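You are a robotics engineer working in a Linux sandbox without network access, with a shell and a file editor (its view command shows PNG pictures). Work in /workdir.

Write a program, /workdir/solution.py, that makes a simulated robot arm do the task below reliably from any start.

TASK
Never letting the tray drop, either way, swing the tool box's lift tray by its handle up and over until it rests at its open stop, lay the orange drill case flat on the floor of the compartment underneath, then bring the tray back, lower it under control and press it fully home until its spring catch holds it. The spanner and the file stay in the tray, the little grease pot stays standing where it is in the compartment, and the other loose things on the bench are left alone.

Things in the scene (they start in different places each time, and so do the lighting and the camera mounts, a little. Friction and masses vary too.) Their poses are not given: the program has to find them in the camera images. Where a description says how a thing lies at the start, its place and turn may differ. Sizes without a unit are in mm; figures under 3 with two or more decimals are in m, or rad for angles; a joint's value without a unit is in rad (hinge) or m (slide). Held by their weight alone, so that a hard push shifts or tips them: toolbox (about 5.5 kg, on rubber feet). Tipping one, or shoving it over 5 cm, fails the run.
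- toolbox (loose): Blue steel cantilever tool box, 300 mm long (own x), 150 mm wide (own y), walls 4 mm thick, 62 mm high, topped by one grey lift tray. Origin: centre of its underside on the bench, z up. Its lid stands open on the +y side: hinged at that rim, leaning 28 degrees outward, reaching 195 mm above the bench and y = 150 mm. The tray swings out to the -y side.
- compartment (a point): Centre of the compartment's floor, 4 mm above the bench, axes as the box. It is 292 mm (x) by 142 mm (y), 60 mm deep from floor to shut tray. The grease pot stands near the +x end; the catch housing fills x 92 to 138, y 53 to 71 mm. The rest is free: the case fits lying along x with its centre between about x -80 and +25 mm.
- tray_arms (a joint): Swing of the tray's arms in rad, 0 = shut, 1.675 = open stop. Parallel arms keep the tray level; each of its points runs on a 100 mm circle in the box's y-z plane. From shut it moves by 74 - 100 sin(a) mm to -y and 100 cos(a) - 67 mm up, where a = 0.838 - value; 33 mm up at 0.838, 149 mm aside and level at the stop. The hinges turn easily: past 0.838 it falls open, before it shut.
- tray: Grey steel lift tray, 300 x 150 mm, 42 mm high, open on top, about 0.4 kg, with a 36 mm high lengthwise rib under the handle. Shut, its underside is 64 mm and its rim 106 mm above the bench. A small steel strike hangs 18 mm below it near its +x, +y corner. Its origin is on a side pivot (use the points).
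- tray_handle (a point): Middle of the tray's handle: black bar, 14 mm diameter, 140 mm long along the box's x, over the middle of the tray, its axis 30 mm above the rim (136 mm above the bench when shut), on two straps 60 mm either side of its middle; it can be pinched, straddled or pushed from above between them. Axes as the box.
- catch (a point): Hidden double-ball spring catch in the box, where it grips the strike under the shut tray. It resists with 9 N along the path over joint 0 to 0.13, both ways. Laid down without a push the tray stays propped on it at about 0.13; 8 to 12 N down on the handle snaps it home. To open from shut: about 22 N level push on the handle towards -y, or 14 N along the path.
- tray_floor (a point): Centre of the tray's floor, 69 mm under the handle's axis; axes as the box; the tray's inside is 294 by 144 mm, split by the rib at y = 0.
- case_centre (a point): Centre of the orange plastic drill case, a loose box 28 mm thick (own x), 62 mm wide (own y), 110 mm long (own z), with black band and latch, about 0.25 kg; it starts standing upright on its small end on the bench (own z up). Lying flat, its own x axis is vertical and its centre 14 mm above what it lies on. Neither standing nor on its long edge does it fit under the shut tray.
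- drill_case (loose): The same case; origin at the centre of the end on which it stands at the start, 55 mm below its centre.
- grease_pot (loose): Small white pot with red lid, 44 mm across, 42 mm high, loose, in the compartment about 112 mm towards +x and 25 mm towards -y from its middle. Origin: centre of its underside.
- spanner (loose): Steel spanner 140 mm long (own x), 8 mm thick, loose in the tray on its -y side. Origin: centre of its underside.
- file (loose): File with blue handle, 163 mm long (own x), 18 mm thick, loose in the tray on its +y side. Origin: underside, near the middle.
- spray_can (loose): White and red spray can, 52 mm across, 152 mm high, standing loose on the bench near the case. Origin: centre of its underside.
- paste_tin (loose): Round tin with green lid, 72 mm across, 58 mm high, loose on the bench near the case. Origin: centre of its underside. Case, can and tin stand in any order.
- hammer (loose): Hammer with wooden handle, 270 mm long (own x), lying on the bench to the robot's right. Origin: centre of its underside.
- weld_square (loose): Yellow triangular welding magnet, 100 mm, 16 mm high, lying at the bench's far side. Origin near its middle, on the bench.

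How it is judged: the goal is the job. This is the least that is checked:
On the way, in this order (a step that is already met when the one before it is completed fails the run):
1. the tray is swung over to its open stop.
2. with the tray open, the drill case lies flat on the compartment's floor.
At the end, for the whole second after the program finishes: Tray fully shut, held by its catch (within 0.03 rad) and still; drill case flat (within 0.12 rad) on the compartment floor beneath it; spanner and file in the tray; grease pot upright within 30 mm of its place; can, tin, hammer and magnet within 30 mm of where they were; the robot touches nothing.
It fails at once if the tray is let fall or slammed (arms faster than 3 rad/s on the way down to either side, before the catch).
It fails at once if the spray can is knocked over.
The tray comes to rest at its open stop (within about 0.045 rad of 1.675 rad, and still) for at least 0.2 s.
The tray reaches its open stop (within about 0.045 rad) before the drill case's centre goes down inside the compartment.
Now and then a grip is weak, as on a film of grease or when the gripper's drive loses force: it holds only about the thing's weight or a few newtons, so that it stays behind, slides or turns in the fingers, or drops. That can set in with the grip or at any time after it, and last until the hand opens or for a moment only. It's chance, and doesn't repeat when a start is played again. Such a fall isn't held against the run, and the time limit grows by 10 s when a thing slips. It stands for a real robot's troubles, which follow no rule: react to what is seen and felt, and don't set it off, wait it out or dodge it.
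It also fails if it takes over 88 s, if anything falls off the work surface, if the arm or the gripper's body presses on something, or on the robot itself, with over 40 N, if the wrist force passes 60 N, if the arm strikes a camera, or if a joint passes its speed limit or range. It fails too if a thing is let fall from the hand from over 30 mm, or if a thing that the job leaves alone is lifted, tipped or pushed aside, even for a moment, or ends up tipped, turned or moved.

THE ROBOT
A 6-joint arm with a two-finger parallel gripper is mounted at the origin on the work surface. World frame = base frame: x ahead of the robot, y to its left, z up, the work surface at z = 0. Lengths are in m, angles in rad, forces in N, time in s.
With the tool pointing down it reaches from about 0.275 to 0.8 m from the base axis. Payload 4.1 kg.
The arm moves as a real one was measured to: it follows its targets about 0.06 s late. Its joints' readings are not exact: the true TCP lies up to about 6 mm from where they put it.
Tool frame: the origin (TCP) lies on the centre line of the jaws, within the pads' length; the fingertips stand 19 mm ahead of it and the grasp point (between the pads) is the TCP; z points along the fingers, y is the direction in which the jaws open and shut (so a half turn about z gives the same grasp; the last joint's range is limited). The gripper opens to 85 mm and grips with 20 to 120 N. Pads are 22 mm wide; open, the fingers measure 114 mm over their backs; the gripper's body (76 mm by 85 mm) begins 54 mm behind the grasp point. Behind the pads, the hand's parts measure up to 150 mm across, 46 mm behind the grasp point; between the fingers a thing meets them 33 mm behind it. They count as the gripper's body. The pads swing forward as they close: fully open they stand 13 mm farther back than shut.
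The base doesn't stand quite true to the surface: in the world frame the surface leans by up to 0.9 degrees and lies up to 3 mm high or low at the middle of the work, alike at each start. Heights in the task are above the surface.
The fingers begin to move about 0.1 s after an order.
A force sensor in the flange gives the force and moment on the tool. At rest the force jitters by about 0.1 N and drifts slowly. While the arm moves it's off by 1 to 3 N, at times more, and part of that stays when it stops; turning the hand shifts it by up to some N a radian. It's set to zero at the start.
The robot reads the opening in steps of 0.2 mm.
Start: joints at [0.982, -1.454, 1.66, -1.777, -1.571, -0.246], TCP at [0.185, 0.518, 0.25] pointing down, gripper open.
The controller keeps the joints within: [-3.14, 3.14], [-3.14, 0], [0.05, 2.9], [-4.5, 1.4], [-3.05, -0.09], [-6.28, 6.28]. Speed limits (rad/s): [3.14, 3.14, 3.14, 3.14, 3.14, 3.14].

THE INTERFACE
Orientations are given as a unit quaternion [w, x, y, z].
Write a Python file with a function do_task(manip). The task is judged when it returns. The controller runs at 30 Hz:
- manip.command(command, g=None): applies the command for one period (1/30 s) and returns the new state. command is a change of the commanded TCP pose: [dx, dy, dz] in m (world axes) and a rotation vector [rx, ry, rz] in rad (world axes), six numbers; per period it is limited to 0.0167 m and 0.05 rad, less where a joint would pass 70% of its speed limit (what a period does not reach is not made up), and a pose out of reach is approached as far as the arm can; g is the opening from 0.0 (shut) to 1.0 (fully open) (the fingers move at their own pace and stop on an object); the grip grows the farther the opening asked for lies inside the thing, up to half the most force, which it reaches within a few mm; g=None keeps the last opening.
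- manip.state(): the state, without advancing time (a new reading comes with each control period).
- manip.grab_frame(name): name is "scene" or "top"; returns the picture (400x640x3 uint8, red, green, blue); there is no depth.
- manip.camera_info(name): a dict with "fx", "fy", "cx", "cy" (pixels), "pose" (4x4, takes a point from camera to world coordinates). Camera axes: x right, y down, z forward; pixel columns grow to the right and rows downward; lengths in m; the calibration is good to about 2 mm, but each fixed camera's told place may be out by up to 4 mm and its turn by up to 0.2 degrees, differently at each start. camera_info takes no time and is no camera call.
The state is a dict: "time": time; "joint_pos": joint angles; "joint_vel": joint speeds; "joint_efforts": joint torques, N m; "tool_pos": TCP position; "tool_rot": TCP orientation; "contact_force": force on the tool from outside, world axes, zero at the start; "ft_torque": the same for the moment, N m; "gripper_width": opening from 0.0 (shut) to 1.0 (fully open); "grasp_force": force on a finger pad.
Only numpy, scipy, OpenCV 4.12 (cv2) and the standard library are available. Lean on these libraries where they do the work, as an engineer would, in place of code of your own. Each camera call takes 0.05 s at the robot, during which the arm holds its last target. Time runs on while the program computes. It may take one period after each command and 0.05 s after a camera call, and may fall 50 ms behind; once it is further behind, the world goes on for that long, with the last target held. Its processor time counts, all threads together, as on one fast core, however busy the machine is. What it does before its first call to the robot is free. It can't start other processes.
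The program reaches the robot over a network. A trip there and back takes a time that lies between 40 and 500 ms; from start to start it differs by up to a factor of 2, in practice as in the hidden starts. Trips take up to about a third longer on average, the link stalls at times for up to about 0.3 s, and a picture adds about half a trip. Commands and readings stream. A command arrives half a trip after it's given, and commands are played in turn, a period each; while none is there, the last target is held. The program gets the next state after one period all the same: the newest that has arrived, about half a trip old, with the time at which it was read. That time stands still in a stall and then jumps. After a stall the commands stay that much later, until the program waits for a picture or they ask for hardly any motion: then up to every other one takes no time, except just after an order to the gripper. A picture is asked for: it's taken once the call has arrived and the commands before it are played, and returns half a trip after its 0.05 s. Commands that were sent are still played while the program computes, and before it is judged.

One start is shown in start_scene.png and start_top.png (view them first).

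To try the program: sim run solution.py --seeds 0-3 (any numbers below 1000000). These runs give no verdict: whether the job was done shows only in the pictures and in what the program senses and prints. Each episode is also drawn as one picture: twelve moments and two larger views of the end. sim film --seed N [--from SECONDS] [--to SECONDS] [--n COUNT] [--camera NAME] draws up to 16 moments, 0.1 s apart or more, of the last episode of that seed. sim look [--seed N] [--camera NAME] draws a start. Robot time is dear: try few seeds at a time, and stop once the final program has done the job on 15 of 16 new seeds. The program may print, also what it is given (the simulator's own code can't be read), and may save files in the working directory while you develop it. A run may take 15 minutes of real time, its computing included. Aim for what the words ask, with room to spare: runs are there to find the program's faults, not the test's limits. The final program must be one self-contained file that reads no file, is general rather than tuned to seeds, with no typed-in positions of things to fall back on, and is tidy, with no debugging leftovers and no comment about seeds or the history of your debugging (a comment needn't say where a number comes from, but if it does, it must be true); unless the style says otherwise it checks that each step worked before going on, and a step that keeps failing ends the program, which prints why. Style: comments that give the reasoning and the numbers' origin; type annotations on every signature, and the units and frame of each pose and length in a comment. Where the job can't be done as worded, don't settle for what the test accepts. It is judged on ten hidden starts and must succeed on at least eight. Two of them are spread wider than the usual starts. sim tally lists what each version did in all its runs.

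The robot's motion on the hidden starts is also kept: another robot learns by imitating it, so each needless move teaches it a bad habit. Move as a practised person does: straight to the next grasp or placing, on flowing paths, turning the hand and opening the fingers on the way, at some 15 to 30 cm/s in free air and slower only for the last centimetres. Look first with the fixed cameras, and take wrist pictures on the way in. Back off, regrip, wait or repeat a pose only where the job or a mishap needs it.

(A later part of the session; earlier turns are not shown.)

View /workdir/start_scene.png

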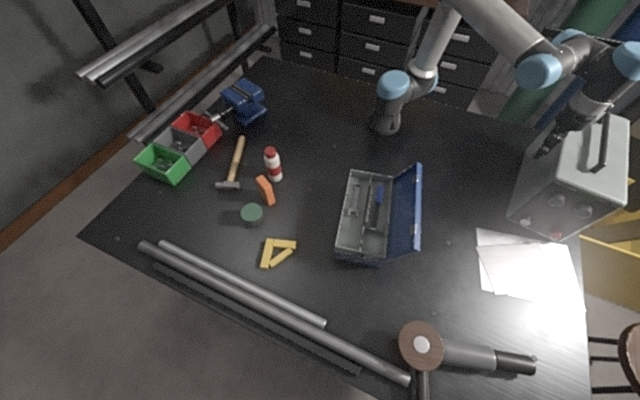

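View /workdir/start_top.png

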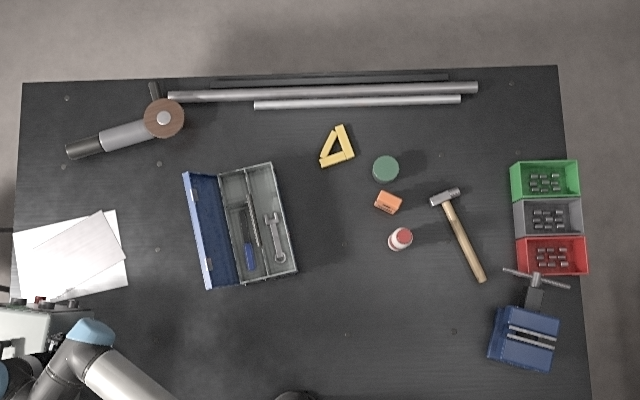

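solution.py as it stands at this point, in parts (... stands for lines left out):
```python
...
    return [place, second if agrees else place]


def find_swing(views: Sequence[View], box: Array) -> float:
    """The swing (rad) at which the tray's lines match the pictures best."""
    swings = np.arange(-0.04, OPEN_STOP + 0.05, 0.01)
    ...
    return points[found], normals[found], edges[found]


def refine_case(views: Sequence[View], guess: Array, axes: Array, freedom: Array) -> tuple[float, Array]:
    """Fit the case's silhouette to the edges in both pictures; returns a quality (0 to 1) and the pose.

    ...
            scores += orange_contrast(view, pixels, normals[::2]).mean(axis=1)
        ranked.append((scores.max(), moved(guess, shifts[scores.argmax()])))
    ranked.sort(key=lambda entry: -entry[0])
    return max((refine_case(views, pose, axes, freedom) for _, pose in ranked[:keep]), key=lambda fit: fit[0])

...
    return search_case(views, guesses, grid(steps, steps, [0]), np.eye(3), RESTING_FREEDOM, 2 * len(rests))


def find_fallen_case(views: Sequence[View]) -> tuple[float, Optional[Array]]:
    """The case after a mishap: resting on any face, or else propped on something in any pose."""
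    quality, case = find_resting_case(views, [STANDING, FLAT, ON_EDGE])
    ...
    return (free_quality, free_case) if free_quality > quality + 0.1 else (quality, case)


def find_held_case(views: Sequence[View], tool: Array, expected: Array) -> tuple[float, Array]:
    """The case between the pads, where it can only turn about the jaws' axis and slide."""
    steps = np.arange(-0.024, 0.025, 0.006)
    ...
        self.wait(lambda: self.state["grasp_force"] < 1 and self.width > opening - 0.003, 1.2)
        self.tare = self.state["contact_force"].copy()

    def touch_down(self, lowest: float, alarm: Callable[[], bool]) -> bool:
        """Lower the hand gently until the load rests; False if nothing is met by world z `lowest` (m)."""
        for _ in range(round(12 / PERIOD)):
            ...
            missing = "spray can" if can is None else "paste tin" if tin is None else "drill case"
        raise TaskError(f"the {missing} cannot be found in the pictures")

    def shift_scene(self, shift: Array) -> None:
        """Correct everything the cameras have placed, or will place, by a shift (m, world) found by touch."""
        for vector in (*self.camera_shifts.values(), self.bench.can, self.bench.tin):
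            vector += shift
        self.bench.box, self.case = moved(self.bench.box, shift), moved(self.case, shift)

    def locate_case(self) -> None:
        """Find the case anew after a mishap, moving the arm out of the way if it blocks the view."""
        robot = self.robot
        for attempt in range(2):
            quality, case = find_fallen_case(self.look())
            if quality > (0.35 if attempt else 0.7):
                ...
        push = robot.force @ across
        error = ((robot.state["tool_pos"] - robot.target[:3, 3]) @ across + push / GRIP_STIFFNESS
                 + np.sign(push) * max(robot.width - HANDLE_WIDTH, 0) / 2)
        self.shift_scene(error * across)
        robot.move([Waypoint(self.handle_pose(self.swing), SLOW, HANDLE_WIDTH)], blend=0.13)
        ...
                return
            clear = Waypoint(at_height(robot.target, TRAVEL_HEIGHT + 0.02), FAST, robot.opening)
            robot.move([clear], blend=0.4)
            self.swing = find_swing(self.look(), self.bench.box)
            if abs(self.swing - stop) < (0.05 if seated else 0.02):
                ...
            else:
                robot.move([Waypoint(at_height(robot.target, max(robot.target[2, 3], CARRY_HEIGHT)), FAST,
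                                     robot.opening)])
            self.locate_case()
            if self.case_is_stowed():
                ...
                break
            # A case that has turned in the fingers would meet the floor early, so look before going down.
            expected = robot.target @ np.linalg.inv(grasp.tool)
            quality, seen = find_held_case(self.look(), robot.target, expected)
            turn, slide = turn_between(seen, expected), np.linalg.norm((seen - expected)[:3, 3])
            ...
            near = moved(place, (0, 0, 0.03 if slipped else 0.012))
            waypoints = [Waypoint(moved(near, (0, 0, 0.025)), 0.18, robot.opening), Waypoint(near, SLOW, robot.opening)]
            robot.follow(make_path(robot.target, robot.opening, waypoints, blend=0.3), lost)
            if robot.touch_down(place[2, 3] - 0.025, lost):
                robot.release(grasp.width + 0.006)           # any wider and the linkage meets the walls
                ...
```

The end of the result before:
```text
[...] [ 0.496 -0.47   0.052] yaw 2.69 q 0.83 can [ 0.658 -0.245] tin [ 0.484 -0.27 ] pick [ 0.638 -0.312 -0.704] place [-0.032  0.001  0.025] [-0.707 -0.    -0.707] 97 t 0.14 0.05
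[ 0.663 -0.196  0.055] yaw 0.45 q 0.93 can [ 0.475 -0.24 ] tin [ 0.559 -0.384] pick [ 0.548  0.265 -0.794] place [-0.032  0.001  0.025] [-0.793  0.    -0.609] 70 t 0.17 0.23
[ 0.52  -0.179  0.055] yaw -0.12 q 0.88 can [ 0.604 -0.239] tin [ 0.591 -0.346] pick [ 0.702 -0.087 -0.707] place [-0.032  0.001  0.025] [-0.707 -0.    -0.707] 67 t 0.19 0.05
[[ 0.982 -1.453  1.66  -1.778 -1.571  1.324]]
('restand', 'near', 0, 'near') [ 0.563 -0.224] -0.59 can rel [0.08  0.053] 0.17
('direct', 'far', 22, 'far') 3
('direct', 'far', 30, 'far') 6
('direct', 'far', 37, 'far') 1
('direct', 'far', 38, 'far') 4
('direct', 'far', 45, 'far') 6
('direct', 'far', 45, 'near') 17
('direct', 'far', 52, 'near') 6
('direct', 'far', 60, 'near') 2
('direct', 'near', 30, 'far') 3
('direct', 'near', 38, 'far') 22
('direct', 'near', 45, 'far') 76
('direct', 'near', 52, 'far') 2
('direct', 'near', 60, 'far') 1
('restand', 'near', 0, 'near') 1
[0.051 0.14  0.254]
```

```bash
cd /workdir; cat > harness.py <<'E'

import pickle as _pk, os as _os
_real=do_task
class _P:
    def __init__(s,m):s.m=m;s.log=[];s.ims=[];s.ev=[];s.job=None;s.phase=[];s.g=1.;s.n=0;s.used=False;s.over=None
    def state(s):return s.m.state()
    def camera_info(s,n):return s.m.camera_info(n)
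    def grab_frame(s,n):
        im=s.m.grab_frame(n);r=s.job.robot
        s.ims.append(dict(n=n,im=im,info=s.m.camera_info(n),shift=s.job.camera_shifts[n].copy(),t=s.m.state()['time'],tool=r.target.copy(),phase=list(s.phase)));return im
    def command(s,c,g=None):
        if g is not None:s.g=g
        o=_fault(s)
        if o is not None:g=o
        elif s.over is not None:g=s.g
        s.over=o
        st=s.m.command(c,g);s.log.append((dict(st),s.job.robot.target.copy(),s.g,s.phase[-1] if s.phase else '',s.job.robot.tare.copy()));return st
def _fault(s):return None
#FAULT
def do_task(m):
    np.set_printoptions(precision=4,suppress=True,linewidth=200)
    p=_P(m)
    def wrap(cls,n):
        f=getattr(cls,n);f=getattr(f,'orig',f)
        def g(self,*a,**k):
            if cls is Job:p.job=self
            p.phase.append(n);t0=m.state()['time'];i0=len(p.log)
            try:r=f(self,*a,**k)
            finally:p.phase.pop()
            L=p.log[i0:];fm=max([np.linalg.norm(l[0]['contact_force']-l[4]) for l in L],default=0);x=''
            if n=='shift_scene':x=p.job.bench.box[:3,1]@a[0]*1e3
            if n=='seat_tray':x=(round(self.swing,3),self.handle_offset*1e3)
            if n=='touch_down':x='dz %.1f'%((self.state['tool_pos'][2]-a[0]-.025)*1e3)
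            if n=='pick_case':x=((self.case@a[0].grasp.tool)[:3,2],a[0].placing.tool[:3,2],self.robot.width)
            if n=='survey':x=(r[0].box[:2,3],r[1][:3,3])
            if n=='locate_case':x=self.case[:3].ravel()
            print('  %5.1f-%5.1f %s %s F%.0f'%(t0,m.state()['time'],n,r if isinstance(r,(bool,np.bool_)) else '',fm),x);return r
        g.orig=f;setattr(cls,n,g)
    for n in 'survey shift_scene locate_case go_to_handle pinch_handle sweep_tray seat_tray pick_case place_case'.split():wrap(Job,n)
    wrap(Robot,'touch_down')
    def wf(n,show):
        f=globals()[n];f=getattr(f,'orig',f)
        def g(*a,**k):
            r=f(*a,**k);s=show(a,r)
            if s:print('        ',n,s)
            return r
        g.orig=f;globals()[n]=g
    wf('find_held_case',lambda a,r:'q %.2f turn %.2f'%(r[0],turn_between(r[1],a[2]))+str((r[1]-a[2])[:3,3]@a[1][:3,:3]*1e3))
    wf('find_swing',lambda a,r:'%.2f'%r)
    wf('find_fallen_case',lambda a,r:'q %.2f'%r[0])
    wf('refine_case',lambda a,r:'q %.2f'%r[0]+str((r[1]-a[1])[:3,3]*1e3) if not p.phase else '')
    try:_real(p)
    finally:
        _os.makedirs('/workdir/logs',exist_ok=True);b=p.job.bench
        fn='/workdir/logs/%s_%03d.pkl'%(TAG,round(p.ims[0]['info']['pose'][0,3]*1e5)%1000);print(fn)
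        _pk.dump(dict(log=p.log,ims=p.ims,box=b.box,can=b.can,tin=b.tin,case=p.job.case),open(fn,'wb'))
E
cat > mk.sh <<'E'
# mk.sh TAG [faultfile]
python3 - "$@" <<'P'
import sys
h=open('harness.py').read().replace('#FAULT','TAG=%r\n'%sys.argv[1]+(open(sys.argv[2]).read() if len(sys.argv)>2 else ''))
open('test.py','w').write(open('solution.py').read()+h)
P
E
sh mk.sh a; sim run test.py --seeds 0-1
```

```text
seed 0: ran (30.41 s, 0.23 s of it while the program computed)
  peaks (forces smoothed over 0.04 s; joint_speed as a share of its limit): {'wrist_N': 38.49, 'joint_speed': 0.48}
  printed:
        0.0-  0.5 survey  F0 (array([0.562 , 0.1871]), array([ 0.4392, -0.1651,  0.0555]))
        0.5-  3.4 go_to_handle  F4 
        4.7-  4.7 shift_scene  F0 3.6049060129704587
        3.4-  5.2 pinch_handle True F9 
        5.2-  7.2 sweep_tray True F15 
        7.2-  7.5 seat_tray True F9 (np.float64(1.705), array([ 1.5548, -0.1176, -0.659 ]))
        7.9- 10.5 pick_case True F14 (array([-0.7888,  0.0798, -0.6094]), array([ 0.5827, -0.1761, -0.7934]), 0.0606764637002342)
    The drill case has slipped out of the fingers.
       10.5- 11.2 place_case False F5 
             find_fallen_case q 0.84
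       12.0- 12.5 locate_case  F0 [ 0.9926  0.1211 -0.0023  0.4419 -0.1211  0.9926 -0.0004 -0.162   0.0022  0.0007  1.      0.0555]
    The drill case is not yet flat in the compartment; grasping it again.
       12.5- 14.5 pick_case True F23 (array([-0.7861,  0.0963, -0.6105]), array([ 0.5827, -0.1761, -0.7934]), 0.0606764637002342)
             find_held_case q 0.65 turn 0.24[ 5.771  -0.0186 -4.9064]
       19.0- 20.1 touch_down True F24 dz -0.1
       14.5- 20.4 place_case True F33 
       20.4- 22.6 go_to_handle  F3 
             refine_case q 0.73[ 2.5987 -0.8111  1.3333]
       24.3- 24.3 shift_scene  F0 0.07790548162731198
       23.3- 24.5 pinch_handle True F2 
       24.5- 26.6 sweep_tray True F15 
       26.6- 27.1 seat_tray True F18 (np.float64(-0.035), array([ 0.2224, -0.4954,  0.681 ]))
             find_swing 0.00
    Done: the drill case lies flat under the shut tray.
    /workdir/logs/a_953.pkl
seed 1: ran (25.63 s, 0.08 s of it while the program computed)
  peaks (forces smoothed over 0.04 s; joint_speed as a share of its limit): {'wrist_N': 35.95, 'joint_speed': 0.59}
  printed:
        0.0-  0.4 survey  F0 (array([0.5608, 0.1327]), array([ 0.5282, -0.2577,  0.0559]))
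        0.4-  3.5 go_to_handle  F4 
        4.8-  4.8 shift_scene  F0 1.8345917575513009
        3.5-  5.2 pinch_handle True F10 
        5.2-  7.3 sweep_tray True F17 
        7.3-  7.5 seat_tray True F8 (np.float64(1.705), array([ 0.8172, -0.112 , -0.2809]))
        8.0- 10.6 pick_case True F4 (array([ 0.6958, -0.1304, -0.7063]), array([-0.6814, -0.1888, -0.7071]), 0.0606764637002342)
             find_held_case q 0.09 turn 1.15[34.4807  2.0814  8.686 ]
       15.5- 16.4 touch_down True F25 dz 2.7
       10.6- 16.7 place_case True F42 
       16.7- 19.0 go_to_handle  F3 
             refine_case q 0.78[-0.4454  0.5448  3.7181]
       20.2- 20.2 shift_scene  F0 0.2992803525760903
       19.4- 20.4 pinch_handle True F2 
       20.4- 22.5 sweep_tray True F8 
       22.5- 22.7 seat_tray True F20 (np.float64(-0.035), array([-0.1348, -0.0526,  0.556 ]))
             find_swing 0.00
    Done: the drill case lies flat under the shut tray.
    /workdir/logs/a_137.pkl
seed 0 drawn, picture: /workdir/pics/film_12_0.png
seed 1 drawn, picture: /workdir/pics/film_12_1.png
2 run
```

View /workdir/pics/film_12_0.png

```bash
cd /workdir; cat > lg.py <<'E'
import pickle,sys,numpy as np
np.set_printoptions(linewidth=200,precision=1,suppress=True,floatmode='fixed')
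d=pickle.load(open(sys.argv[1],'rb'));t0,t1,k=float(sys.argv[2]),float(sys.argv[3]),int(sys.argv[4]);B=d['box'];R=B[:3,:3]
for s,T,g,ph,tare in [l for l in d['log'] if t0<=l[0]['time']<=t1][::k]:
    print('%.2f'%s['time'],ph[:8],(T[:3,3]-B[:3,3])@R*1e3,(s['tool_pos']-B[:3,3])@R*1e3,'F',s['contact_force']@R,(s['contact_force']-tare)@R,'g %.1f w %.1f f %.1f'%(g*85,s['gripper_width']*85,s['grasp_force']))
E
cat > ims.py <<'E'
import pickle,sys,cv2,numpy as np,solution as S
out=[]
for f in sys.argv[1:]:
  d=pickle.load(open(f,'rb'))
  for e in d['ims'][2:]:
    v=S.View(e['im'],e['info'],e['shift']);c=v.project((e['tool'][:3,3]+[*d['box'][:2,3],.1])/2).astype(int)+70
    im=cv2.copyMakeBorder(e['im'],70,70,70,70,0)[c[1]-70:c[1]+70,c[0]-70:c[0]+70,::-1]
    im=cv2.resize(im,None,fx=3,fy=3,interpolation=cv2.INTER_CUBIC);cv2.putText(im,'%s %.1f'%(f[-9:-4],e['t']),(5,20),0,.6,(0,255,255));out.append(im)
while len(out)%4:out.append(out[0]*0)
cv2.imwrite('z.png',np.vstack([np.hstack(out[i:i+4]) for i in range(0,len(out),4)]))
E
python3 lg.py logs/a_953.pkl 9.9 11.4 1; python3 lg.py logs/a_953.pkl 13.6 15 2;python3 lg.py logs/a_953.pkl 18 20.6 2; echo;  python3 lg.py logs/a_137.pkl 14.7 17.2 2; python3 ims.py logs/a_*
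```

View /workdir/z.png

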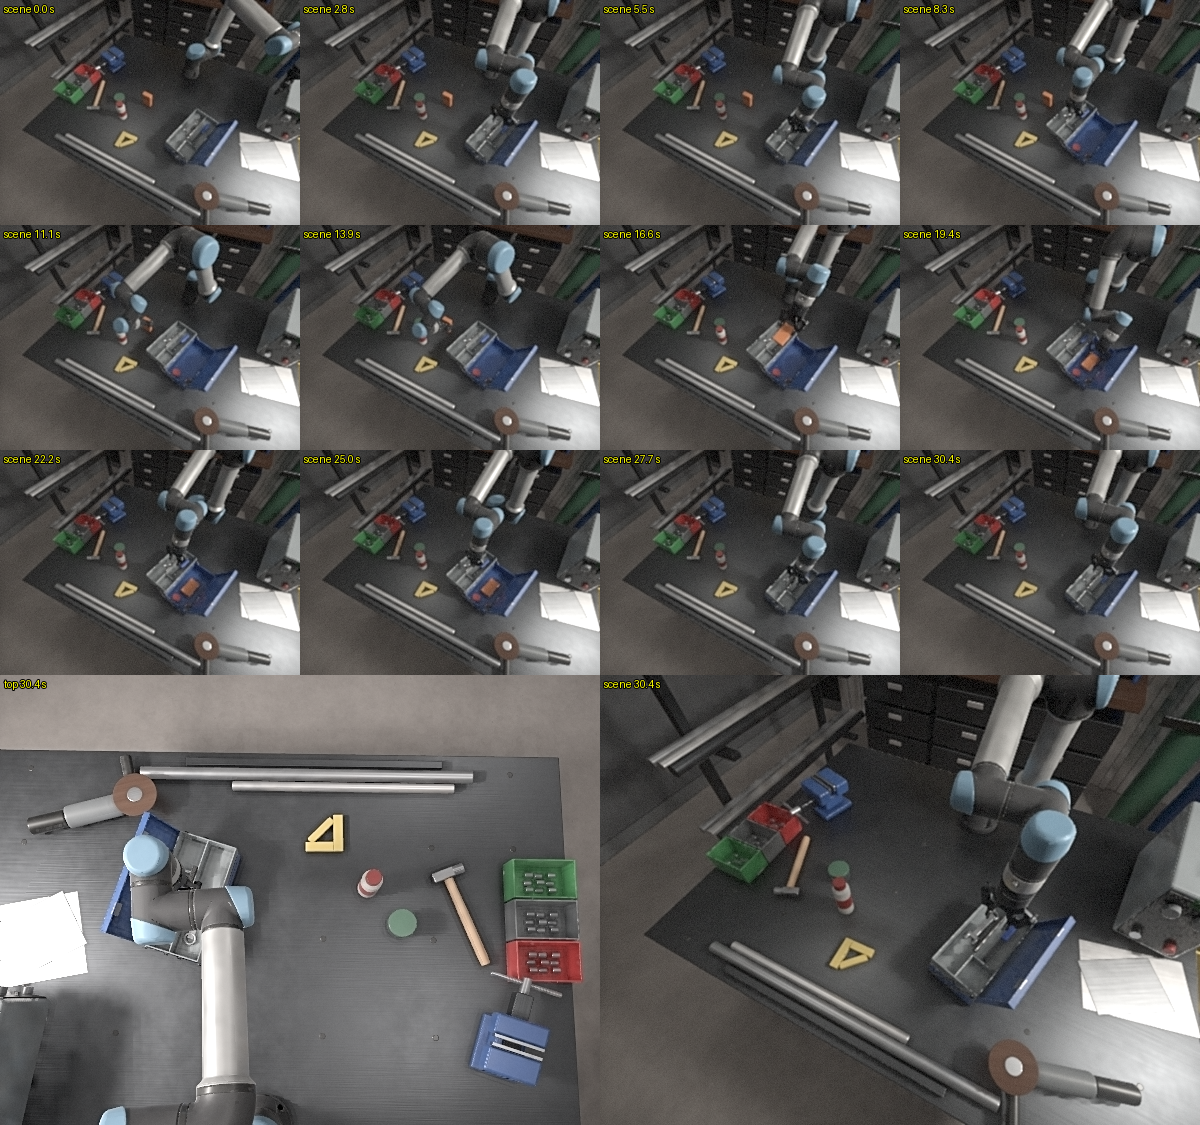

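```text
9.91 pick_cas [  -8.5 -371.4   83.8] [  -4.1 -370.5   87.3] F [ 3.3 -4.7 -5.1] [-1.5  0.4 -1.1] g 82.0 w 81.9 f 0.0
9.94 pick_cas [  -8.7 -371.4   83.6] [  -5.4 -370.7   86.3] F [ 3.5 -4.6 -5.2] [-1.3  0.4 -1.2] g 82.0 w 81.9 f 0.0
9.98 pick_cas [  -8.8 -371.5   83.6] [  -6.7 -371.0   85.3] F [ 3.2 -4.8 -5.3] [-1.5  0.2 -1.1] g 82.0 w 81.9 f 0.0
10.01 pick_cas [  -8.8 -371.5   83.5] [  -7.3 -371.1   84.8] F [ 3.2 -4.8 -5.5] [-1.3  0.2 -1.2] g 82.0 w 81.9 f 0.0
10.04 pick_cas [  -8.8 -371.5   83.5] [  -7.9 -371.3   84.3] F [ 3.2 -4.6 -5.1] [-1.2  0.4 -0.8] g 54.0 w 81.9 f 0.0
10.07 pick_cas [  -8.8 -371.5   83.5] [  -8.3 -371.3   84.0] F [ 3.6 -4.6 -5.1] [-0.8  0.3 -0.8] g 54.0 w 81.9 f 0.0
10.10 pick_cas [  -8.8 -371.5   83.5] [  -8.5 -371.4   83.8] F [ 3.8 -4.6 -4.7] [-0.6  0.4 -0.4] g 54.0 w 81.9 f 0.0
10.13 pick_cas [  -8.8 -371.5   83.5] [  -8.7 -371.4   83.7] F [ 4.1 -4.4 -5.1] [-0.4  0.5 -0.8] g 54.0 w 81.9 f 0.0
10.18 pick_cas [  -8.8 -371.5   83.5] [  -8.8 -371.4   83.6] F [ 4.0 -4.4 -4.8] [-0.4  0.5 -0.4] g 54.0 w 81.9 f 0.0
10.21 pick_cas [  -8.8 -371.5   83.5] [  -8.9 -371.5   83.5] F [ 4.0 -4.4 -4.9] [-0.5  0.5 -0.5] g 54.0 w 81.9 f 0.0
10.24 pick_cas [  -8.8 -371.5   83.5] [  -8.9 -371.5   83.5] F [ 4.1 -4.5 -4.6] [-0.4  0.4 -0.2] g 54.0 w 81.9 f 0.0
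10.28 pick_cas [  -8.8 -371.5   83.5] [  -8.8 -371.5   83.6] F [ 4.1 -4.6 -4.7] [-0.4  0.3 -0.3] g 54.0 w 81.9 f 0.0
10.32 pick_cas [  -8.8 -371.5   83.5] [  -8.8 -371.4   83.5] F [ 4.0 -4.7 -4.9] [-0.5  0.3 -0.5] g 54.0 w 78.5 f 0.0
10.35 pick_cas [  -8.8 -371.5   83.5] [  -8.8 -371.4   83.5] F [ 4.1 -4.6 -4.8] [-0.4  0.4 -0.5] g 54.0 w 74.1 f 0.0
10.38 pick_cas [  -8.8 -371.5   83.5] [  -8.8 -371.5   83.5] F [ 4.1 -4.5 -4.6] [-0.3  0.5 -0.3] g 54.0 w 70.7 f 0.0
10.41 pick_cas [  -8.8 -371.5   83.5] [  -8.8 -371.5   83.5] F [ 3.9 -4.5 -4.7] [-0.5  0.4 -0.4] g 54.0 w 66.2 f 0.0
10.44 pick_cas [  -8.8 -371.5   83.5] [  -8.8 -371.5   83.6] F [11.6 -3.1  7.2] [ 7.2  1.9 11.6] g 54.0 w 61.5 f 14.9
10.48 pick_cas [  -8.8 -371.5   83.5] [  -8.8 -371.5   83.8] F [ 4.9 -4.7  0.6] [0.5 0.2 4.9] g 54.0 w 60.7 f 65.9
10.52 place_ca [  -8.8 -371.5   83.5] [  -8.8 -371.5   83.8] F [ 4.4 -4.6  0.2] [0.0 0.3 4.5] g 54.0 w 60.7 f 65.8
10.54 place_ca [  -8.8 -371.5   83.5] [  -8.8 -371.5   83.8] F [ 4.6 -4.6  0.1] [0.2 0.3 4.2] g 54.0 w 60.7 f 65.8
10.57 place_ca [  -8.8 -371.5   83.6] [  -8.8 -371.5   83.8] F [ 4.5 -4.9  0.0] [0.0 0.0 3.7] g 54.0 w 60.7 f 65.8
10.60 place_ca [  -8.8 -371.5   83.9] [  -8.8 -371.5   83.8] F [ 4.8 -4.5  0.3] [0.3 0.4 3.8] g 54.0 w 60.7 f 65.8
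10.63 place_ca [  -8.8 -371.5   84.3] [  -8.8 -371.5   83.8] F [ 4.3 -0.1 -2.1] [-0.2  4.7  1.1] g 54.0 w 60.7 f 64.5
10.66 place_ca [  -8.8 -371.5   85.2] [  -8.9 -371.5   83.8] F [ 4.5 -4.5 -0.5] [0.1 0.0 2.6] g 54.0 w 60.7 f 64.7
10.69 place_ca [  -8.8 -371.5   86.5] [  -8.8 -371.5   83.8] F [ 4.4 -4.3 -0.6] [-0.1  0.3  2.3] g 54.0 w 60.7 f 64.7
10.75 place_ca [  -8.8 -371.5   88.4] [  -8.9 -371.4   83.7] F [ 3.2 -4.4 -4.6] [-1.3  0.1 -1.8] g 54.0 w 61.3 f 28.5
10.78 place_ca [  -8.8 -371.5   91.0] [  -8.9 -371.4   83.9] F [ 3.6 -4.4 -6.3] [-0.8  0.1 -3.4] g 54.0 w 61.3 f 26.1
10.80 place_ca [  -8.8 -371.5   94.4] [  -8.9 -371.4   83.9] F [ 3.6 -4.5 -7.2] [-0.7  0.0 -4.1] g 54.0 w 61.3 f 25.9
10.83 place_ca [  -8.8 -371.5   98.6] [  -8.9 -371.4   84.4] F [ 3.7 -4.8 -7.5] [-0.6 -0.3 -4.1] g 54.0 w 61.3 f 25.5
10.88 place_ca [  -8.8 -371.5  103.6] [  -8.9 -371.4   85.8] F [ 3.5 -4.7 -7.5] [-0.7 -0.1 -3.8] g 54.0 w 61.3 f 25.3
10.91 place_ca [  -8.8 -371.5  109.4] [  -8.9 -371.4   87.0] F [ 4.3 -4.7 -8.2] [ 0.1 -0.2 -4.3] g 54.0 w 61.3 f 25.3
10.95 place_ca [  -8.8 -371.5  116.1] [  -9.0 -371.4   89.7] F [ 4.3 -4.9 -8.6] [ 0.1 -0.3 -4.3] g 54.0 w 61.3 f 25.3
10.98 place_ca [  -8.8 -371.5  123.4] [  -9.0 -371.4   92.7] F [ 4.0 -4.9 -8.6] [-0.2 -0.4 -4.0] g 54.0 w 61.3 f 25.2
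11.01 place_ca [  -8.8 -371.5  131.3] [  -9.0 -371.4   95.5] F [ 3.8 -5.0 -8.5] [-0.4 -0.4 -3.6] g 54.0 w 61.3 f 24.7
11.04 place_ca [  -8.8 -371.5  139.7] [  -9.0 -371.4   99.9] F [ 4.3 -5.1 -7.9] [ 0.1 -0.5 -2.8] g 54.0 w 61.3 f 23.1
11.08 place_ca [  -8.8 -371.5  148.5] [  -9.0 -371.4  106.6] F [ 4.0 -5.5 -9.1] [-0.1 -0.8 -3.8] g 54.0 w 61.3 f 19.9
11.12 place_ca [  -8.8 -371.5  157.5] [  -8.9 -371.4  112.8] F [ 3.5 -6.1 -8.1] [-0.6 -1.4 -2.5] g 54.0 w 61.3 f 16.1
11.15 place_ca [  -8.8 -371.5  166.6] [  -8.9 -371.5  119.8] F [ 3.4 -5.4 -7.7] [-0.7 -0.6 -1.9] g 54.0 w 61.3 f 9.0
11.18 place_ca [  -8.8 -371.4  175.7] [  -8.9 -371.4  127.5] F [ 3.4 -6.5 -7.0] [-0.7 -1.6 -1.1] g 54.0 w 58.6 f 0.0
11.22 place_ca [  -8.8 -371.2  184.7] [  -8.8 -371.4  135.7] F [ 3.1 -4.1 -7.3] [-0.9  0.9 -1.4] g 54.0 w 54.7 f 0.0
11.25  [  -8.9 -370.7  193.5] [  -8.8 -371.5  144.3] F [ 4.6 -4.0 -5.0] [0.6 1.0 1.0] g 54.0 w 54.0 f 0.0
11.27  [  -8.9 -370.7  193.5] [  -8.8 -371.4  148.8] F [ 4.2 -4.8 -4.5] [0.1 0.1 1.4] g 54.0 w 54.0 f 0.0
11.30  [  -8.9 -370.7  193.7] [  -8.7 -371.5  157.8] F [ 4.4 -5.7 -4.2] [ 0.3 -0.8  1.6] g 54.0 w 54.0 f 0.0
11.35  [  -8.9 -370.7  194.0] [  -8.7 -371.4  171.6] F [ 4.5 -5.2 -4.0] [ 0.4 -0.2  1.7] g 54.0 w 54.0 f 0.0
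11.38  [  -8.9 -370.7  194.8] [  -8.7 -371.2  180.7] F [ 5.0 -5.4 -4.2] [ 0.9 -0.4  1.4] g 54.0 w 54.0 f 0.0
13.61 pick_cas [   9.5 -368.6   96.6] [  25.4 -365.8  109.8] F [ 4.0 -4.6 -6.0] [-0.9 -0.1 -1.6] g 82.0 w 81.4 f 0.0
13.67 pick_cas [   3.9 -369.5   92.2] [  17.8 -367.1  103.0] F [ 3.9 -4.5 -5.3] [-0.8  0.0 -0.7] g 82.0 w 81.8 f 0.0
13.73 pick_cas [  -0.2 -370.3   88.9] [  10.1 -368.4   96.9] F [ 3.2 -4.7 -5.0] [-1.3 -0.1 -0.3] g 82.0 w 81.9 f 0.0
13.79 pick_cas [  -3.2 -370.8   86.6] [   4.9 -369.3   93.0] F [ 3.1 -5.8 -4.6] [-1.3 -1.2  0.1] g 82.0 w 81.9 f 0.0
13.88 pick_cas [  -5.3 -371.1   85.0] [  -0.4 -370.2   88.9] F [ 3.0 -4.6 -5.0] [-1.2  0.2 -0.2] g 82.0 w 81.9 f 0.0
13.94 pick_cas [  -6.5 -371.3   84.1] [  -3.4 -370.8   86.6] F [ 2.9 -5.1 -5.1] [-1.2 -0.3 -0.3] g 82.0 w 81.9 f 0.0
14.00 pick_cas [  -7.0 -371.4   83.7] [  -5.2 -371.1   85.1] F [ 3.6 -4.4 -4.5] [-0.3  0.4  0.3] g 82.0 w 81.9 f 0.0
14.07 pick_cas [  -7.1 -371.4   83.6] [  -6.3 -371.3   84.3] F [ 3.7 -4.4 -4.7] [-0.1  0.3  0.1] g 82.0 w 81.9 f 0.0
14.14 pick_cas [  -7.1 -371.4   83.6] [  -6.9 -371.4   83.8] F [ 3.8 -4.6 -5.2] [-0.1  0.2 -0.4] g 54.0 w 81.9 f 0.0
14.19 pick_cas [  -7.1 -371.4   83.6] [  -7.1 -371.4   83.6] F [ 3.9 -4.9 -4.8] [ 0.0 -0.1  0.0] g 54.0 w 81.9 f 0.0
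14.28 pick_cas [  -7.1 -371.4   83.6] [  -7.1 -371.4   83.6] F [ 3.9 -4.8 -4.7] [ 0.0 -0.0  0.1] g 54.0 w 81.9 f 0.0
14.33 pick_cas [  -7.1 -371.4   83.6] [  -7.1 -371.4   83.6] F [ 3.8 -4.7 -4.9] [-0.1 -0.0 -0.1] g 54.0 w 79.7 f 0.0
14.40 pick_cas [  -7.1 -371.4   83.6] [  -7.1 -371.4   83.6] F [ 4.0 -4.8 -4.9] [ 0.1 -0.0 -0.1] g 54.0 w 70.7 f 0.0
14.47 pick_cas [  -7.1 -371.4   83.6] [  -7.2 -371.5   83.7] F [-0.1 -5.4 17.8] [-4.0 -0.7 22.6] g 54.0 w 60.7 f 65.2
14.54 place_ca [  -7.1 -371.4   83.6] [  -7.1 -371.5   83.9] F [ 4.3 -5.1  0.5] [ 0.2 -0.4  5.1] g 54.0 w 60.7 f 65.8
14.58 place_ca [  -7.1 -371.4   83.9] [  -7.1 -371.5   83.9] F [ 4.4 -4.8  0.2] [0.3 0.0 4.1] g 54.0 w 60.7 f 65.8
14.67 place_ca [  -7.1 -371.4   85.2] [  -7.1 -371.5   83.9] F [ 4.3 -5.1  0.1] [ 0.2 -0.3  3.4] g 54.0 w 60.7 f 65.8
14.72 place_ca [  -7.1 -371.4   88.4] [  -7.2 -371.4   83.9] F [ 3.6 -5.1 -4.1] [-0.5 -0.2 -1.1] g 54.0 w 60.7 f 65.6
14.80 place_ca [  -7.1 -371.4   94.4] [  -7.2 -371.4   84.6] F [ 3.9 -5.0 -8.7] [-0.2 -0.1 -5.2] g 54.0 w 60.7 f 65.2
14.85 place_ca [  -7.1 -371.4  103.6] [  -7.2 -371.4   86.2] F [ 3.6 -5.0 -9.3] [-0.4 -0.1 -5.2] g 54.0 w 60.7 f 65.2
14.94 place_ca [  -7.1 -371.4  116.1] [  -7.2 -371.4   92.7] F [ 3.6 -5.3 -9.9] [-0.5 -0.4 -5.0] g 54.0 w 60.7 f 65.2
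18.10 place_ca [-33.0   0.9 125.0] [-33.2   0.9 124.6] F [ 6.0 -5.4  0.6] [-0.1 -0.3  0.7] g 54.0 w 60.7 f 65.5
18.17 place_ca [-33.0   0.9 124.4] [-33.2   0.9 124.6] F [ 5.8 -5.1  0.8] [-0.3  0.0  0.8] g 54.0 w 60.7 f 65.5
18.25 place_ca [-33.0   0.9 120.7] [-33.2   0.9 124.5] F [ 5.6 -5.5  0.8] [-0.4 -0.4  0.7] g 54.0 w 60.7 f 65.5
18.32 place_ca [-33.0   0.9 112.4] [-33.2   0.9 123.8] F [ 6.1 -5.6  1.7] [ 0.1 -0.4  1.5] g 54.0 w 60.7 f 65.5
18.35 place_ca [-33.0   0.9 101.2] [-33.1   0.9 122.4] F [ 6.2 -5.6  2.3] [ 0.2 -0.3  1.8] g 54.0 w 60.7 f 65.5
18.38 place_ca [-33.0   0.9  89.2] [-33.1   1.0 120.7] F [ 6.2 -4.9  3.4] [0.1 0.3 2.6] g 54.0 w 60.7 f 65.5
18.51 place_ca [-33.0   0.9  77.5] [-33.3   0.9 103.0] F [ 5.6 -5.5 -4.3] [-0.4 -0.3 -5.4] g 54.0 w 60.7 f 65.6
18.57 place_ca [-33.0   0.9  67.0] [-33.3   0.8  99.1] F [ 5.7 -5.2  6.1] [-0.3  0.1  5.5] g 54.0 w 60.7 f 65.4
18.62 place_ca [-33.0   0.9  59.0] [-33.0   1.1  93.2] F [ 5.3 -4.2  1.7] [-0.6  1.1  0.5] g 54.0 w 60.7 f 65.5
18.71 place_ca [-33.0   0.9  52.9] [-33.2   0.9  78.4] F [ 6.1 -5.0  0.8] [ 0.2  0.2 -0.4] g 54.0 w 60.7 f 65.5
18.78 place_ca [-33.0   0.9  47.6] [-33.3   0.8  66.4] F [ 6.0 -5.1  1.0] [ 0.1  0.1 -0.1] g 54.0 w 60.7 f 65.5
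18.85 place_ca [-33.0   0.9  42.6] [-33.3   0.8  58.2] F [ 5.8 -5.1 -0.0] [-0.0  0.0 -1.0] g 54.0 w 60.7 f 65.5
18.91 place_ca [-33.0   0.9  38.9] [-33.3   0.8  52.8] F [ 6.7 -5.4  0.6] [ 0.8 -0.3 -0.3] g 54.0 w 60.7 f 65.5
18.98 place_ca [-33.0   0.9  37.3] [-33.3   0.8  46.8] F [ 6.2 -5.6  0.5] [ 0.2 -0.5 -0.3] g 54.0 w 60.7 f 65.5
19.04 touch_do [-33.0   0.9  37.0] [-33.3   0.8  42.5] F [ 6.0 -5.8  0.6] [-0.1 -0.6 -0.2] g 54.0 w 60.7 f 65.5
19.12 touch_do [-33.0   0.9  37.0] [-33.3   0.8  38.4] F [ 5.8 -5.3  0.8] [-0.2 -0.1  0.0] g 54.0 w 60.7 f 65.5
19.18 touch_do [-33.0   0.9  36.3] [-33.3   0.8  36.8] F [ 5.7 -5.1  0.4] [-0.3  0.1 -0.4] g 54.0 w 60.7 f 65.5
19.23 touch_do [-33.0   0.9  35.0] [-33.3   0.8  36.4] F [ 6.0 -5.1  0.9] [-0.0  0.1  0.0] g 54.0 w 60.7 f 65.5
19.30 touch_do [-33.0   0.9  33.7] [-33.2   0.9  36.2] F [ 5.6 -5.3  1.4] [-0.4 -0.1  0.6] g 54.0 w 60.7 f 65.5
19.38 touch_do [-33.0   0.9  33.2] [-33.2   0.9  34.7] F [ 5.7 -5.4  0.7] [-0.3 -0.2 -0.2] g 54.0 w 60.7 f 65.5
19.45 touch_do [-33.0   0.9  31.9] [-33.2   0.8  33.4] F [ 5.8 -5.3  0.7] [-0.2 -0.0 -0.2] g 54.0 w 60.7 f 65.5
19.48 touch_do [-33.0   0.9  30.6] [-33.3   0.8  33.1] F [ 5.9 -5.3  0.4] [-0.1 -0.1 -0.4] g 54.0 w 60.7 f 65.5
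19.58 touch_do [-33.0   0.9  30.1] [-33.2   0.9  31.7] F [ 6.5 -4.9  1.0] [0.5 0.3 0.2] g 54.0 w 60.7 f 65.5
19.64 touch_do [-33.0   0.9  29.0] [-33.2   0.9  30.5] F [ 5.9 -4.8  0.8] [-0.1  0.4  0.0] g 54.0 w 60.7 f 65.5
19.70 touch_do [-33.0   0.9  27.7] [-33.3   0.8  29.8] F [ 6.1 -5.3  0.9] [ 0.1 -0.1  0.0] g 54.0 w 60.7 f 65.5
19.78 touch_do [-33.0   0.9  26.9] [-33.2   0.9  28.9] F [ 6.3 -5.2  1.3] [0.3 0.0 0.5] g 54.0 w 60.7 f 65.5
19.82 touch_do [-33.0   0.9  25.9] [-33.2   0.9  28.3] F [ 5.9 -5.7  1.3] [-0.1 -0.5  0.5] g 54.0 w 60.7 f 65.5
19.91 touch_do [-33.0   0.9  25.3] [-33.3   0.8  26.6] F [ 6.1 -5.5  0.7] [ 0.1 -0.3 -0.1] g 54.0 w 60.7 f 65.5
19.97 touch_do [-33.0   0.9  23.9] [-33.3   0.8  26.0] F [ 6.3 -5.5  1.6] [ 0.3 -0.3  0.8] g 54.0 w 60.7 f 65.5
20.05 touch_do [-33.0   0.9  23.0] [-33.1   0.9  25.3] F [ 3.8 -6.3  7.3] [-2.2 -1.1  6.5] g 54.0 w 60.7 f 66.2
20.11 touch_do [-33.0   0.9  22.3] [-32.7   1.0  25.1] F [ 2.3 -6.6 18.3] [-3.7 -1.4 17.5] g 54.0 w 60.7 f 67.4
20.18 place_ca [-32.7   1.0  25.1] [-32.2   1.2  24.9] F [-0.3 -7.3 27.3] [-6.3 -2.1 26.4] g 68.0 w 60.7 f 68.5
20.25 place_ca [-32.7   1.0  25.1] [-31.9   1.3  24.7] F [-1.8 -7.9 33.0] [-7.8 -2.7 32.2] g 68.0 w 60.7 f 69.3
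20.32 place_ca [-32.7   1.0  25.1] [-32.0   1.2  25.3] F [ 7.4 -5.6  5.2] [ 1.4 -0.4  4.4] g 68.0 w 60.7 f 65.8
20.38 place_ca [-32.7   1.0  25.1] [-32.6   1.1  25.3] F [ 6.6 -5.5  3.2] [ 0.6 -0.2  2.4] g 68.0 w 60.7 f 65.5
20.45 place_ca [-32.7   1.0  25.1] [-32.7   1.1  25.2] F [ 6.1 -5.6  4.2] [ 0.1 -0.4  3.3] g 68.0 w 67.2 f 0.0
20.50 go_to_ha [-32.7   1.0  25.1] [-32.7   1.0  25.1] F [ 6.4 -5.6  3.9] [ 0.3  0.0 -0.2] g 68.0 w 68.0 f 0.0
20.58 go_to_ha [-32.7   1.0  25.6] [-32.7   1.0  25.1] F [ 6.3 -5.5  4.0] [ 0.1  0.2 -0.1] g 68.0 w 68.0 f 0.0

14.70 place_ca [-32.0   0.7 120.7] [-32.0   0.7 124.7] F [-0.6  0.5 -1.3] [0.4 0.0 0.5] g 54.0 w 60.7 f 68.2
14.77 place_ca [-32.0   0.7 112.4] [-31.9   0.7 123.0] F [-0.7  0.6 -0.7] [0.2 0.1 1.1] g 54.0 w 60.7 f 68.2
14.82 place_ca [-32.0   0.7 101.2] [-31.8   0.7 119.9] F [-1.0  0.4 -0.1] [-0.1 -0.1  1.5] g 54.0 w 60.7 f 68.2
14.90 place_ca [-32.0   0.7  89.2] [-31.7   0.7 109.4] F [-0.8  0.1 -0.6] [ 0.1 -0.4  0.8] g 54.0 w 60.7 f 68.2
14.97 place_ca [-32.0   0.7  77.5] [-31.9   0.7  97.7] F [-1.2  0.0 -1.2] [-0.3 -0.4  0.1] g 54.0 w 60.7 f 68.2
15.03 place_ca [-32.0   0.7  67.0] [-32.0   0.7  85.7] F [-0.9 -0.3 -1.7] [ 0.0 -0.7 -0.4] g 54.0 w 60.7 f 68.2
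15.10 place_ca [-32.0   0.7  59.0] [-32.0   0.7  74.2] F [-1.6 -0.3 -1.7] [-0.7 -0.7 -0.4] g 54.0 w 60.7 f 68.2
15.17 place_ca [-32.0   0.7  52.9] [-32.1   0.7  64.4] F [-1.1  0.3 -2.8] [-0.1  0.0 -1.3] g 54.0 w 60.7 f 68.2
15.23 place_ca [-32.0   0.7  47.6] [-32.1   0.7  56.9] F [-1.2  0.9 -2.8] [-0.2  0.6 -1.2] g 54.0 w 60.7 f 68.2
15.30 place_ca [-32.0   0.7  42.6] [-32.1   0.7  51.1] F [-1.1  1.0 -2.3] [-0.1  0.6 -0.5] g 54.0 w 60.7 f 68.2
15.37 place_ca [-32.0   0.7  38.9] [-32.0   0.7  45.9] F [-0.6 -0.2 -1.5] [ 0.5 -0.6  0.3] g 54.0 w 60.7 f 68.2
15.43 place_ca [-32.0   0.7  37.3] [-32.0   0.7  41.2] F [-1.0  0.2 -1.5] [-0.1 -0.2  0.3] g 54.0 w 60.7 f 68.2
15.48 touch_do [-32.0   0.7  37.0] [-32.1   0.7  38.7] F [-1.0  0.2 -2.1] [-0.0 -0.2 -0.3] g 54.0 w 60.7 f 68.2
15.53 touch_do [-32.0   0.7  35.8] [-32.1   0.7  37.3] F [-0.9  0.7 -2.5] [ 0.0  0.3 -0.7] g 54.0 w 60.7 f 68.2
15.63 touch_do [-32.0   0.7  34.5] [-32.0   0.7  36.5] F [-1.0  0.4 -2.2] [-0.1 -0.0 -0.4] g 54.0 w 60.7 f 68.2
15.70 touch_do [-32.0   0.7  33.6] [-32.0   0.7  36.0] F [-1.2  0.2 -1.6] [-0.2 -0.2  0.2] g 54.0 w 60.7 f 68.2
15.76 touch_do [-32.0   0.7  33.0] [-32.0   0.7  35.1] F [-0.9  1.0 -2.0] [ 0.1  0.6 -0.2] g 54.0 w 60.7 f 68.2
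15.83 touch_do [-32.0   0.7  32.1] [-32.0   0.7  34.0] F [-1.0  0.6 -1.7] [-0.0  0.2  0.1] g 54.0 w 60.7 f 68.2
15.90 touch_do [-32.0   0.7  31.0] [-32.0   0.7  33.1] F [-1.1  0.6 -2.1] [-0.1  0.2 -0.3] g 54.0 w 60.7 f 68.2
15.97 touch_do [-32.0   0.7  30.1] [-32.0   0.7  32.4] F [-1.2  0.6 -1.3] [-0.2  0.3  0.5] g 54.0 w 60.7 f 68.2
16.03 touch_do [-32.0   0.7  29.4] [-32.0   0.7  31.4] F [-1.6  0.5 -1.7] [-0.7  0.1  0.2] g 54.0 w 60.7 f 68.2
16.10 touch_do [-32.0   0.7  28.4] [-32.0   0.7  30.4] F [-1.2  0.2 -1.5] [-0.2 -0.1  0.3] g 54.0 w 60.7 f 68.2
16.17 touch_do [-32.0   0.7  27.4] [-32.0   0.7  29.5] F [-0.9  0.7 -1.5] [0.1 0.3 0.3] g 54.0 w 60.7 f 68.2
16.23 touch_do [-32.0   0.7  26.5] [-32.0   0.7  28.7] F [-1.0  0.6 -1.5] [-0.0  0.3  0.3] g 54.0 w 60.7 f 68.2
16.30 touch_do [-32.0   0.7  25.7] [-32.0   0.7  27.9] F [-0.5  0.8 12.1] [ 0.5  0.4 13.9] g 54.0 w 60.7 f 69.6
16.38 touch_do [-32.0   0.7  24.9] [-32.0   0.7  27.7] F [-1.2  0.6 23.2] [-0.2  0.3 25.0] g 54.0 w 60.7 f 70.4
16.43 place_ca [-32.0   0.7  27.8] [-31.9   0.7  27.6] F [-1.6  0.8 31.4] [-0.6  0.4 33.3] g 68.0 w 60.7 f 71.1
16.48 place_ca [-32.0   0.7  27.8] [-31.9   0.7  27.4] F [-1.9  0.8 40.3] [-0.9  0.4 42.1] g 68.0 w 60.7 f 71.9
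16.57 place_ca [-32.0   0.7  27.8] [-31.8   0.7  28.2] F [-0.5  0.6 -1.3] [0.5 0.3 0.5] g 68.0 w 60.7 f 68.2
16.63 place_ca [-32.0   0.7  27.8] [-31.8   0.7  28.1] F [0.1 1.0 0.1] [1.1 0.6 1.9] g 68.0 w 62.0 f 0.4
16.70 go_to_ha [-32.0   0.7  27.8] [-31.9   0.7  27.9] F [-1.2  0.7  1.0] [-0.1  0.1  0.0] g 68.0 w 67.8 f 0.0
16.77 go_to_ha [-32.0   0.7  28.0] [-31.9   0.7  27.8] F [-1.2  0.5  1.0] [-0.1 -0.1  0.0] g 68.0 w 68.0 f 0.0
16.83 go_to_ha [-32.0   0.7  29.3] [-32.0   0.7  27.8] F [-1.1  0.5  0.8] [ 0.0 -0.0 -0.2] g 68.0 w 68.0 f 0.0
16.89 go_to_ha [-32.0   0.7  32.9] [-32.0   0.7  27.9] F [-0.9  0.6  0.9] [ 0.2  0.0 -0.1] g 68.0 w 68.0 f 0.0
16.98 go_to_ha [-32.0   0.7  40.1] [-32.1   0.7  28.7] F [-1.2  0.4  0.5] [-0.1 -0.2 -0.5] g 68.0 w 68.0 f 0.0
17.03 go_to_ha [-32.0   0.7  51.4] [-32.1   0.7  30.9] F [-0.5  0.3  0.1] [ 0.6 -0.2 -0.8] g 68.0 w 68.0 f 0.0
17.10 go_to_ha [-32.0   0.7  66.3] [-32.2   0.7  36.3] F [-0.9  1.0 -0.8] [ 0.2  0.4 -1.5] g 68.0 w 68.0 f 0.0
17.17 go_to_ha [-32.0   0.7  83.5] [-32.2   0.7  45.7] F [-0.2  1.0 -0.6] [ 0.8  0.4 -1.2] g 68.0 w 68.0 f 0.0
```

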